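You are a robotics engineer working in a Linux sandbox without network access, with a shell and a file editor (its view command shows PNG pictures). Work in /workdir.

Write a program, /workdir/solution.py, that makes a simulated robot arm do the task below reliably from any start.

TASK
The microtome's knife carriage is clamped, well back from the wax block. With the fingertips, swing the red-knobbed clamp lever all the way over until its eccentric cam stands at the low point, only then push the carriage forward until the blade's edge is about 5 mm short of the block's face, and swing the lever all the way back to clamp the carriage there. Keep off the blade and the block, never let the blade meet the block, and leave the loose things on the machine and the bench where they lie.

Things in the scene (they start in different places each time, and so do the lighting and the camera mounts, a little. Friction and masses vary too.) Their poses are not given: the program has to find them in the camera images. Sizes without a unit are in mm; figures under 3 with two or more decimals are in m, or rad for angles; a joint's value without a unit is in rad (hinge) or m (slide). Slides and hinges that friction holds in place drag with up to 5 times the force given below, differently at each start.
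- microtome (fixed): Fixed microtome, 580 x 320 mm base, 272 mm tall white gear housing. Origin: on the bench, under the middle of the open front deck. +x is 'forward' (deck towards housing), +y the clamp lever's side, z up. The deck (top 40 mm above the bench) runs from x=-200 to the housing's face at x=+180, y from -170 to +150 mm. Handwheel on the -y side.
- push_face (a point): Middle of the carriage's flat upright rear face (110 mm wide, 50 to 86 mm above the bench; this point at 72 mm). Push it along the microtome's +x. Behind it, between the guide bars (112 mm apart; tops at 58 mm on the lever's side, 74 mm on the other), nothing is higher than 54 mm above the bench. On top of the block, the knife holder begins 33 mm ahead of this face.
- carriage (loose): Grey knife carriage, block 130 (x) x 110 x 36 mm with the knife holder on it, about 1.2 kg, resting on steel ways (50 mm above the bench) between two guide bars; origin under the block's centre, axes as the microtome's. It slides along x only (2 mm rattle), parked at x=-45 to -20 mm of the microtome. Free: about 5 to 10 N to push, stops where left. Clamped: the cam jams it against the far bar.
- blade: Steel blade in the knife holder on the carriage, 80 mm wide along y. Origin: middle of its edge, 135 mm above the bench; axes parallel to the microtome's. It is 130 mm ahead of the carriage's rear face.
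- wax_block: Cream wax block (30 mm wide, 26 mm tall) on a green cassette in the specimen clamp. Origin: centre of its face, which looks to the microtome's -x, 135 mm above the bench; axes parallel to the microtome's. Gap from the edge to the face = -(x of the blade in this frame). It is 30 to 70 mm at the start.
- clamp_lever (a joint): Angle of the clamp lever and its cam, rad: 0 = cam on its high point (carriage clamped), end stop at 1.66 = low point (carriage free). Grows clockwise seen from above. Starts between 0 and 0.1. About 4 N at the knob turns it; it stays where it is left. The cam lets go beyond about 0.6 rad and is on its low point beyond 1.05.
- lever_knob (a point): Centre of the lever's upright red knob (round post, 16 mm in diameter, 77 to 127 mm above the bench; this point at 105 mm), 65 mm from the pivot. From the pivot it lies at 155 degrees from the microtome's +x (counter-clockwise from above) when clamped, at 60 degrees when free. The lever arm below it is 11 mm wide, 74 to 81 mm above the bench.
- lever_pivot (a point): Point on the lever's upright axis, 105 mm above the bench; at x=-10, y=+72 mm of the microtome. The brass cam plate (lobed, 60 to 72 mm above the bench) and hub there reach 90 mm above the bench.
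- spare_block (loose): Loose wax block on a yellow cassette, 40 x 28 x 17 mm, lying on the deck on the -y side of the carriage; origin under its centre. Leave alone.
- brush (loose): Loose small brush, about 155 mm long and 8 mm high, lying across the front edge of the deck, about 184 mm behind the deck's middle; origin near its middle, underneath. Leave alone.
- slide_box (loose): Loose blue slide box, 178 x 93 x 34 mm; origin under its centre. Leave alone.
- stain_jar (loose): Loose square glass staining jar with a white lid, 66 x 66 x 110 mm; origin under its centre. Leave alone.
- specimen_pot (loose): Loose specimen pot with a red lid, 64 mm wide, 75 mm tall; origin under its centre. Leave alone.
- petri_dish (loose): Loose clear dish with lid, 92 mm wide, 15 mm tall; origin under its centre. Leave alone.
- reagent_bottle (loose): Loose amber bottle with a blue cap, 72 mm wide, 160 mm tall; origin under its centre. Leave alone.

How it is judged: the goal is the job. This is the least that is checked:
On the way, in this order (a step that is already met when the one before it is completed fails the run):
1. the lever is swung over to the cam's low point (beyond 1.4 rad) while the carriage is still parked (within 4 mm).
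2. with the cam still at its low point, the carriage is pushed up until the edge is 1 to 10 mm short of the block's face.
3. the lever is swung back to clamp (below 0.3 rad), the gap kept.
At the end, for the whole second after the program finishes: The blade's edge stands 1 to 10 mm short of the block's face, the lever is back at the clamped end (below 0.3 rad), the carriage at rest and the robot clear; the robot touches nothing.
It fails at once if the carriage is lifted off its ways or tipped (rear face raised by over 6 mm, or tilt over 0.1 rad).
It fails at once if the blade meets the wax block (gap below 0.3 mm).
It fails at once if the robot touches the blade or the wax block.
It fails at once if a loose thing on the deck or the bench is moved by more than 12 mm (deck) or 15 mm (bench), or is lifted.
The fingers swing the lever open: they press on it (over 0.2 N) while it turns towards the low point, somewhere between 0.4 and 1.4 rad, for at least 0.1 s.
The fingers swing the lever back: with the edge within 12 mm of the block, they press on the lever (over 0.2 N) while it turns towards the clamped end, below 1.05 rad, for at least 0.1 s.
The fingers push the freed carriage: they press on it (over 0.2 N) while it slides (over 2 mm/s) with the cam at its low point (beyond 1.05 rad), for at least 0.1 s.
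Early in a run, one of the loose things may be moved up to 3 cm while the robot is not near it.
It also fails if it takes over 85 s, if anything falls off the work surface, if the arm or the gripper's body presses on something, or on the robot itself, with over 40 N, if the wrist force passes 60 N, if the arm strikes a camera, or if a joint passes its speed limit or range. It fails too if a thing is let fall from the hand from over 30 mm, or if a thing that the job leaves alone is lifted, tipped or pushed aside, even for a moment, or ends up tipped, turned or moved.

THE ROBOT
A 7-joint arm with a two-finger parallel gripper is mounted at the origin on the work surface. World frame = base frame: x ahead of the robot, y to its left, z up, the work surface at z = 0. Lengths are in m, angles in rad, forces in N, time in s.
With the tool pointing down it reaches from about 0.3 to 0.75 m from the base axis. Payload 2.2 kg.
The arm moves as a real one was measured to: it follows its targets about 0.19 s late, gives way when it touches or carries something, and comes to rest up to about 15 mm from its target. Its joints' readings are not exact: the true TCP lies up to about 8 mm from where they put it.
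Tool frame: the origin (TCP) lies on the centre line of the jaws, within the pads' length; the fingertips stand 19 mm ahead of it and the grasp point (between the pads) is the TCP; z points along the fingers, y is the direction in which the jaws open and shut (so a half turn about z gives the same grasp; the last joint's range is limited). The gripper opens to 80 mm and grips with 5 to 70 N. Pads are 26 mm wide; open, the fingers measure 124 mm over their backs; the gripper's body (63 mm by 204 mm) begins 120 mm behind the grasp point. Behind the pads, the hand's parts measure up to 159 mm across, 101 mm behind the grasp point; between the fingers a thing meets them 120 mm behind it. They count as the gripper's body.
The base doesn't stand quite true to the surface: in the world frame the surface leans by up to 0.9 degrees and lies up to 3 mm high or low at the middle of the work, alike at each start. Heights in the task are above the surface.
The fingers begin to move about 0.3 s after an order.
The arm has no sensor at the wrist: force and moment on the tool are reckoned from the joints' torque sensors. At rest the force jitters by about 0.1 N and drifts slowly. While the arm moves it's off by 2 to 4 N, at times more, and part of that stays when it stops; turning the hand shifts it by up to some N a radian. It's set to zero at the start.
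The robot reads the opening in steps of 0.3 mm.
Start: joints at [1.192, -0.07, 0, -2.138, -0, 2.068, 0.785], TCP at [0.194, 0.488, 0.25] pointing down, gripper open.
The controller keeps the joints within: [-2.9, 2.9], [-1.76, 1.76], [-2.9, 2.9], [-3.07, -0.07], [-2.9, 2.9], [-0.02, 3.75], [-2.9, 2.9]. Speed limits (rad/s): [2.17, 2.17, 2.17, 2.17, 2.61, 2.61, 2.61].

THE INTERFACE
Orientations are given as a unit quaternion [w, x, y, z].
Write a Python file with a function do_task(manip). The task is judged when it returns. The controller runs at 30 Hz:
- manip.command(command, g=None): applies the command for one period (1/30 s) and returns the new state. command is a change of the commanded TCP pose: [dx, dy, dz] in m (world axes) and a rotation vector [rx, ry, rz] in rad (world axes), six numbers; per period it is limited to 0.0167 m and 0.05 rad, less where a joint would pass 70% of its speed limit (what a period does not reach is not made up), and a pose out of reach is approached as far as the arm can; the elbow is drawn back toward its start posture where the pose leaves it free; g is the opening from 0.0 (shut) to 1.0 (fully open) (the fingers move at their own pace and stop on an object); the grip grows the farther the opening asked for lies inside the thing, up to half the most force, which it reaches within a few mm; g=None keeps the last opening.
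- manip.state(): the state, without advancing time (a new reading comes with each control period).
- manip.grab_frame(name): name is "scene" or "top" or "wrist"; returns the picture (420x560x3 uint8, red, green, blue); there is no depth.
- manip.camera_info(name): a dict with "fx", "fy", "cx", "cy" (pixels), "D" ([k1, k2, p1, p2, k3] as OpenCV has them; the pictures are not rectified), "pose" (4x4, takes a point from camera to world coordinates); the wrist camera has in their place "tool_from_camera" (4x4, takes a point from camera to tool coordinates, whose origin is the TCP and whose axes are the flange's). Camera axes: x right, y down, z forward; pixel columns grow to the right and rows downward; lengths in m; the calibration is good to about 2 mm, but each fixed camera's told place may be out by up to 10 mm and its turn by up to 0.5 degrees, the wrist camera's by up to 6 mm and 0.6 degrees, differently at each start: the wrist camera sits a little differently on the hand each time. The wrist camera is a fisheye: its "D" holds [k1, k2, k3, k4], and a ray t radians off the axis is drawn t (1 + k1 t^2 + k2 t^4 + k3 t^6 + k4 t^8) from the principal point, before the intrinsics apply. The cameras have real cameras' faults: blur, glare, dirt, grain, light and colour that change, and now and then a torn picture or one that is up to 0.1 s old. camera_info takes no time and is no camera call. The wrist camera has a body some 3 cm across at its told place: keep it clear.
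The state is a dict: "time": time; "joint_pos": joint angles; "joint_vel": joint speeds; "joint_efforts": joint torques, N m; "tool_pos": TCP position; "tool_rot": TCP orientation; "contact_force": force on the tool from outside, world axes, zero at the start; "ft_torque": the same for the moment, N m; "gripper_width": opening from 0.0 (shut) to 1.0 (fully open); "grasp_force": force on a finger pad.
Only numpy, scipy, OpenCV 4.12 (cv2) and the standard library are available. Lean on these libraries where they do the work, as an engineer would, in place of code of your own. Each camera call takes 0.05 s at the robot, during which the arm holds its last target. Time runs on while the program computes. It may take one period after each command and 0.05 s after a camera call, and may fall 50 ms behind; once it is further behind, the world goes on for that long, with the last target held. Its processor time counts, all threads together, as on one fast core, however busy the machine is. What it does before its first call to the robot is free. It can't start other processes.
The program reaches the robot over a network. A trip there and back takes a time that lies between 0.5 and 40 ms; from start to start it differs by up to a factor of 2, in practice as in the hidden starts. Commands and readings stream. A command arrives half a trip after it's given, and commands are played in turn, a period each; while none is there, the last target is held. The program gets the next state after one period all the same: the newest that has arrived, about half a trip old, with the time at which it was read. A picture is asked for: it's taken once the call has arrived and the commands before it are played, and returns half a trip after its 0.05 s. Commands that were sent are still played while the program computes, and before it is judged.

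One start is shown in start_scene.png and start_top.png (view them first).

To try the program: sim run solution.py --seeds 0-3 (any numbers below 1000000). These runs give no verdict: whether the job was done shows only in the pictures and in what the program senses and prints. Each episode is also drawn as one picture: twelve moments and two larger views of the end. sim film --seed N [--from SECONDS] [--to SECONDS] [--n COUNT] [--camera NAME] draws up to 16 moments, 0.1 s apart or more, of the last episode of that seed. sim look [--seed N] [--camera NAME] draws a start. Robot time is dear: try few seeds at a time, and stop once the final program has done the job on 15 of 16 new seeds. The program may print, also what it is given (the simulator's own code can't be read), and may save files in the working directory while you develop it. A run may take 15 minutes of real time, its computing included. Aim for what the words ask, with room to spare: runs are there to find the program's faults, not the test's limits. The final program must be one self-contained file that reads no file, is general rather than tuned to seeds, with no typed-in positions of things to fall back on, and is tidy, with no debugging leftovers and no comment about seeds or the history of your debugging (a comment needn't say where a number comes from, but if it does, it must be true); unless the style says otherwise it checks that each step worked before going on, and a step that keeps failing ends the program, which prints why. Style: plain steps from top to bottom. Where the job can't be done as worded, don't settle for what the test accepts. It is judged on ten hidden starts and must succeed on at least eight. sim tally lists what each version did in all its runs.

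View /workdir/start_scene.png

View /workdir/start_top.png

```bash
cd /workdir; ls -la; sim --help; sim run --help; sim look --help; sim film --help; nproc
```

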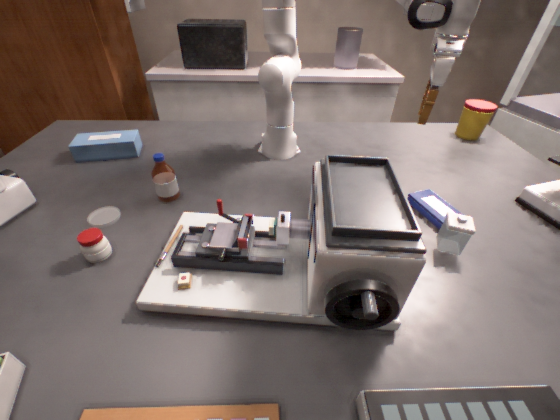

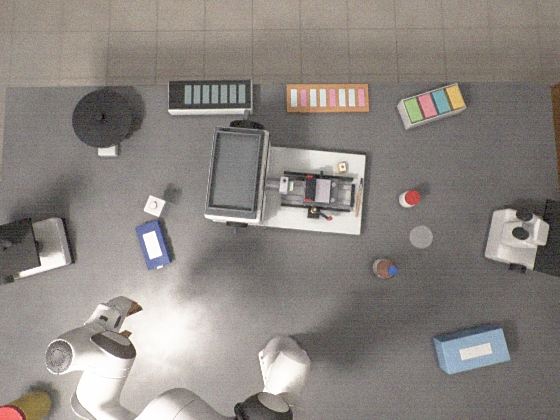

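```text
total 732
drwxr-xr-x  3 agent agent   4096 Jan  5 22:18 .
drwxr-xr-x 23 root  root    4096 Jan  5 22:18 ..
drwxr-xr-x  2 agent agent   4096 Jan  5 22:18 pics
-rw-r--r--  1 agent agent 298893 Jan  1  1970 start_scene.png
-rw-r--r--  1 agent agent 438239 Jan  1  1970 start_top.png
usage: sim [-h] {run,look,film,tally} ...

positional arguments:
  {run,look,film,tally}

options:
  -h, --help            show this help message and exit
usage: sim run [-h] [--seeds SEEDS] [--film] program

positional arguments:
  program

options:
  -h, --help     show this help message and exit
  --seeds SEEDS
  --film
usage: sim look [-h] [--seed SEED] [--camera CAMERA]

options:
  -h, --help       show this help message and exit
  --seed SEED
  --camera CAMERA
usage: sim film [-h] [--seed SEED] [--from START] [--to STOP] [--n N]
                [--camera CAMERA]

options:
  -h, --help       show this help message and exit
  --seed SEED
  --from START
  --to STOP
  --n N
  --camera CAMERA
4
```

```bash
cd /workdir; for s in 0 1 2 3 4 5; do sim look --seed $s --camera top; done; sim look --seed 0 --camera wrist; sim look --seed 1 --camera scene; ls -la pics; python3 -c "import cv2,scipy,matplotlib;print(scipy.__version__)"; sim tally
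```

```text
picture: /workdir/pics/look_1.png
picture: /workdir/pics/look_2.png
picture: /workdir/pics/look_3.png
picture: /workdir/pics/look_4.png
picture: /workdir/pics/look_5.png
picture: /workdir/pics/look_6.png
picture: /workdir/pics/look_7.png
picture: /workdir/pics/look_8.png
total 2188
drwxr-xr-x 2 agent agent   4096 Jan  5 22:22 .
drwxr-xr-x 3 agent agent   4096 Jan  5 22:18 ..
-rw-r--r-- 1 agent agent 263738 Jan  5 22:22 look_1.png
-rw-r--r-- 1 agent agent 269641 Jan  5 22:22 look_2.png
-rw-r--r-- 1 agent agent 408944 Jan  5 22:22 look_3.png
-rw-r--r-- 1 agent agent 298587 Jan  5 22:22 look_4.png
-rw-r--r-- 1 agent agent 267967 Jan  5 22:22 look_5.png
-rw-r--r-- 1 agent agent 262078 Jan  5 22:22 look_6.png
-rw-r--r-- 1 agent agent 189354 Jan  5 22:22 look_7.png
-rw-r--r-- 1 agent agent 260407 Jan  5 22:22 look_8.png
no runs yet
Traceback (most recent call last):
  File "<string>", line 1, in <module>
    import cv2,scipy,matplotlib;print(scipy.__version__)
    ^^^^^^^^^^^^^^^^^^^^^^^^^^^
ModuleNotFoundError: No module named 'matplotlib'
```

```bash
cd /workdir; python3 -c "
import cv2,numpy as np
I=[cv2.imread(f'pics/look_{i}.png') for i in range(1,9)]
print([i.shape for i in I])
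I.append(I[0]*0)
cv2.imwrite('m.png',np.vstack([np.hstack(I[k:k+3]) for k in (0,3,6)]))"
```

View /workdir/m.png

```text
[(420, 560, 3), (420, 560, 3), (420, 560, 3), (420, 560, 3), (420, 560, 3), (420, 560, 3), (420, 560, 3), (420, 560, 3)]
```

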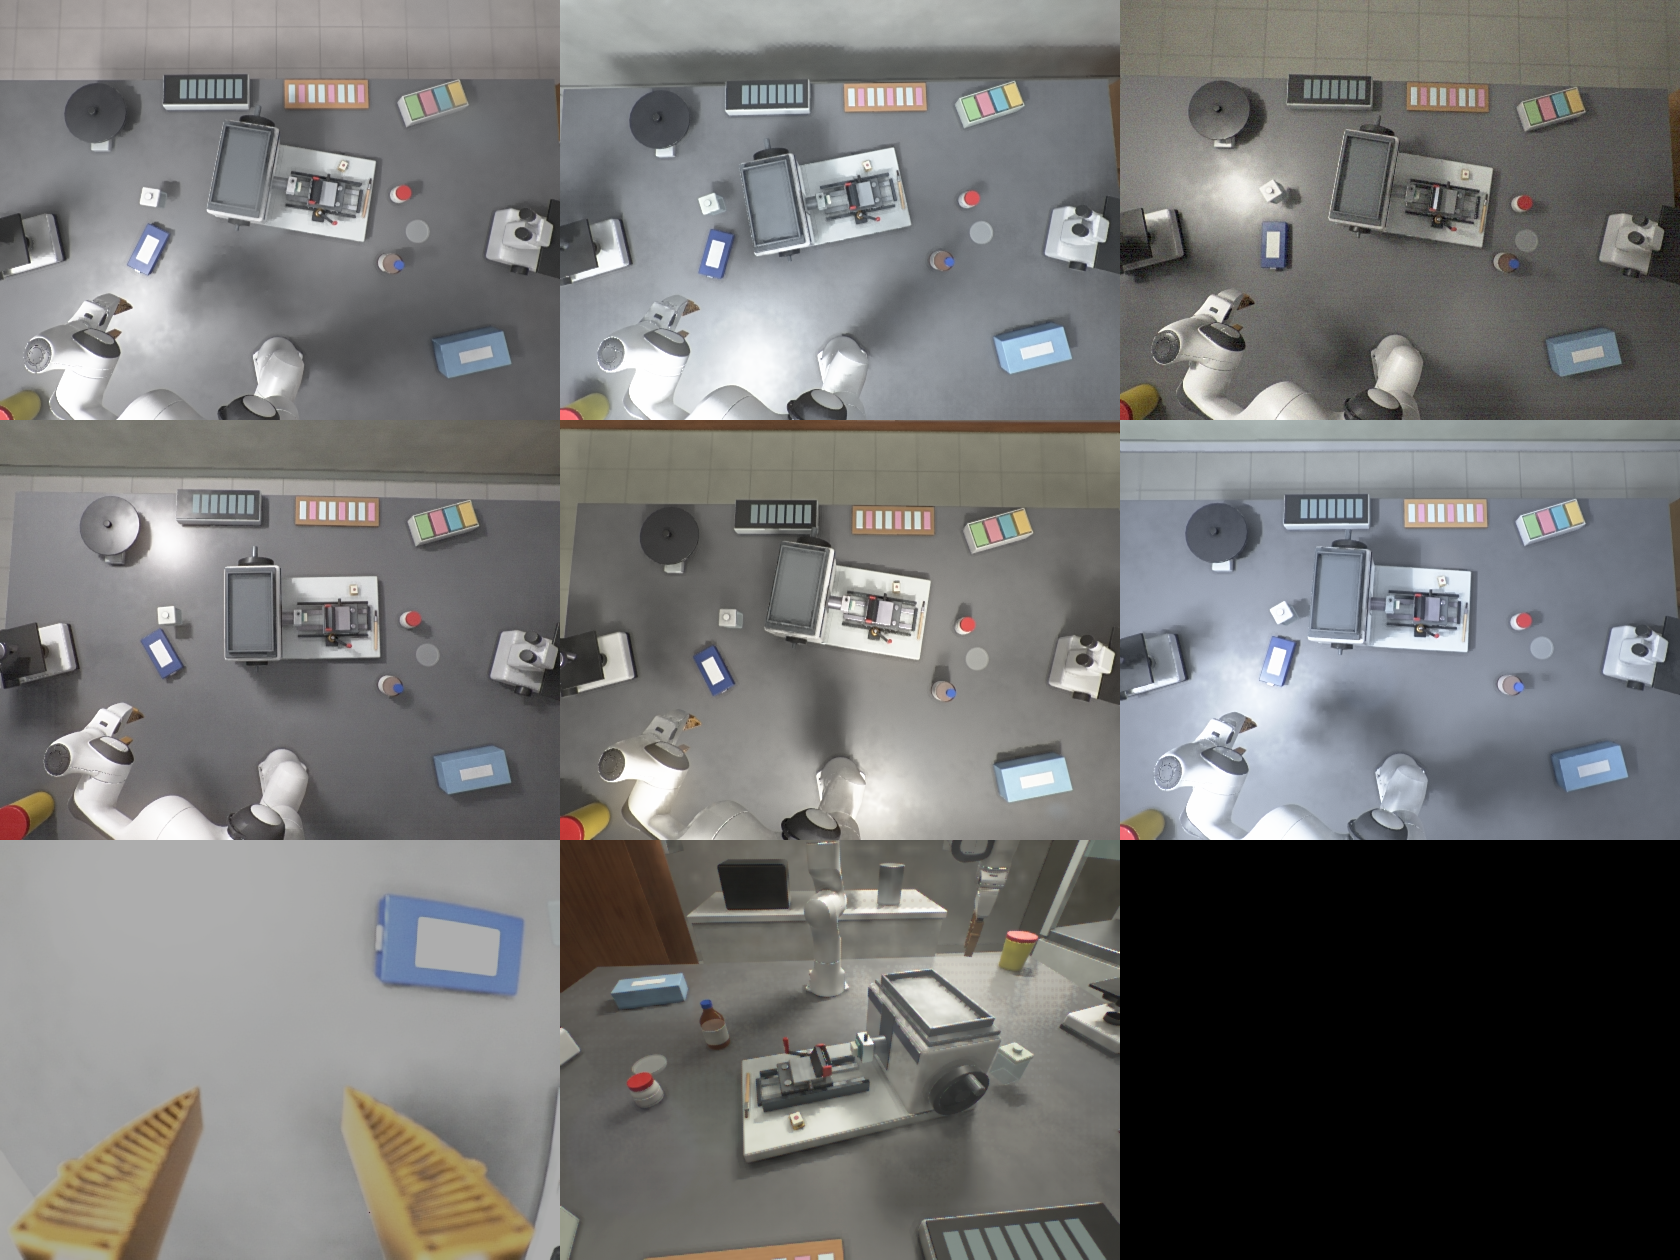

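```bash
cd /workdir; mkdir -p d; cat > p0.py <<'E'
import numpy as np, pickle, time
def do_task(m):
    np.set_printoptions(precision=4,suppress=True)
    o={}
    for n in ('scene','top','wrist'):
        o[n]=(m.camera_info(n),[m.grab_frame(n) for _ in range(3)]); print(n,o[n][0])
    print(m.state())
    pickle.dump(o,open('d/p0_%d.pkl'%int(abs(o['top'][0]['pose'][0][3])*1e6),'wb'))
E
time sim run p0.py --seeds 0-1; ls d
```

```text
seed 0: ran (1.97 s)
  peaks (forces smoothed over 0.04 s; joint_speed as a share of its limit): {'wrist_N': 0.04, 'joint_speed': 0.0}
  printed:
    scene {'fx': 288.98333333333335, 'fy': 288.98333333333335, 'cx': 279.5, 'cy': 209.5, 'D': array([-0.0033,  0.0014,  0.    ,  0.    ,  0.    ]), 'pose': array([[ 0.0433,  0.656 , -0.7535,  1.1536],
           [ 0.9988, -0.0122,  0.0468, -0.044 ],
           [ 0.0216, -0.7546, -0.6558,  0.6324],
           [ 0.    ,  0.    ,  0.    ,  1.    ]])}
    top {'fx': 343.35875000000004, 'fy': 342.92125000000004, 'cx': 282.20374999999996, 'cy': 209.5175, 'D': array([-0.0541,  0.0611, -0.001 , -0.0001, -0.0206]), 'pose': array([[-0.0102, -0.9957,  0.0921,  0.4399],
           [-0.9999,  0.0112,  0.0106, -0.0329],
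           [-0.0116, -0.092 , -0.9957,  1.3416],
           [ 0.    ,  0.    ,  0.    ,  1.    ]])}
    wrist {'fx': 366.8875, 'fy': 366.625, 'cx': 279.5, 'cy': 209.5, 'D': array([-0.012,  0.   ,  0.   ,  0.   ]), 'tool_from_camera': array([[ 0.0005, -0.9591, -0.2832,  0.0835],
           [ 1.    ,  0.0005,  0.0001,  0.0047],
           [ 0.0001, -0.2832,  0.9591, -0.1672],
           [ 0.    ,  0.    ,  0.    ,  1.    ]])}
    {'time': 0.6583, 'joint_pos': array([ 1.192 , -0.0697, -0.0001, -2.1376,  0.    ,  2.0679,  0.785 ]), 'joint_vel': array([-0.0001,  0.0002, -0.0004, -0.0001, -0.0002,  0.0004,  0.    ]), 'joint_efforts': array([ -0.0453, -28.2095,  -0.1024,  22.5881,   0.5586,   2.3996,
             0.0128]), 'tool_pos': array([0.1942, 0.4879, 0.2501]), 'tool_rot': array([ 0.    ,  0.8276,  0.5613, -0.    ]), 'contact_force': array([-0.1174, -0.1373,  0.0441]), 'ft_torque': array([-0.0184,  0.0194,  0.009 ]), 'grasp_force': 0.0, 'gripper_width': 1.0009937888198759}
seed 1: ran (1.94 s)
  peaks (forces smoothed over 0.04 s; joint_speed as a share of its limit): {'wrist_N': 0.04, 'joint_speed': 0.0}
  printed:
    scene {'fx': 288.98333333333335, 'fy': 288.98333333333335, 'cx': 279.5, 'cy': 209.5, 'D': array([-0.0033,  0.0014,  0.    ,  0.    ,  0.    ]), 'pose': array([[ 0.0894,  0.6302, -0.7713,  1.1583],
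           [ 0.9957, -0.0387,  0.0838, -0.0637],
           [ 0.023 , -0.7755, -0.631 ,  0.59  ],
           [ 0.    ,  0.    ,  0.    ,  1.    ]])}
    top {'fx': 343.35875000000004, 'fy': 342.92125000000004, 'cx': 282.20374999999996, 'cy': 209.5175, 'D': array([-0.0541,  0.0611, -0.001 , -0.0001, -0.0206]), 'pose': array([[-0.0199, -0.9947,  0.1012,  0.4174],
           [-0.9996,  0.0217,  0.0166, -0.0211],
           [-0.0187, -0.1008, -0.9947,  1.3596],
           [ 0.    ,  0.    ,  0.    ,  1.    ]])}
    wrist {'fx': 366.8875, 'fy': 366.625, 'cx': 279.5, 'cy': 209.5, 'D': array([-0.012,  0.   ,  0.   ,  0.   ]), 'tool_from_camera': array([[ 0.0005, -0.9591, -0.2832,  0.0835],
           [ 1.    ,  0.0005,  0.0001,  0.0047],
           [ 0.0001, -0.2832,  0.9591, -0.1672],
           [ 0.    ,  0.    ,  0.    ,  1.    ]])}
    {'time': 0.6333, 'joint_pos': array([ 1.192 , -0.0697, -0.0001, -2.1376, -0.    ,  2.0679,  0.785 ]), 'joint_vel': array([-0.0001,  0.0003, -0.0002, -0.    ,  0.0011,  0.0009,  0.0001]), 'joint_efforts': array([ -0.0294, -28.2012,  -0.0841,  22.5102,   0.568 ,   2.3472,
             0.0057]), 'tool_pos': array([0.1942, 0.4879, 0.2501]), 'tool_rot': array([ 0.    ,  0.8276,  0.5613, -0.    ]), 'contact_force': array([-0.01  ,  0.0914, -0.0143]), 'ft_torque': array([ 0.0022,  0.0011, -0.0005]), 'grasp_force': 0.0, 'gripper_width': 1.0009937888198759}
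2 run
p0_417417.pkl
p0_439935.pkl

real	0m3.808s
user	0m0.023s
sys	0m0.008s
```

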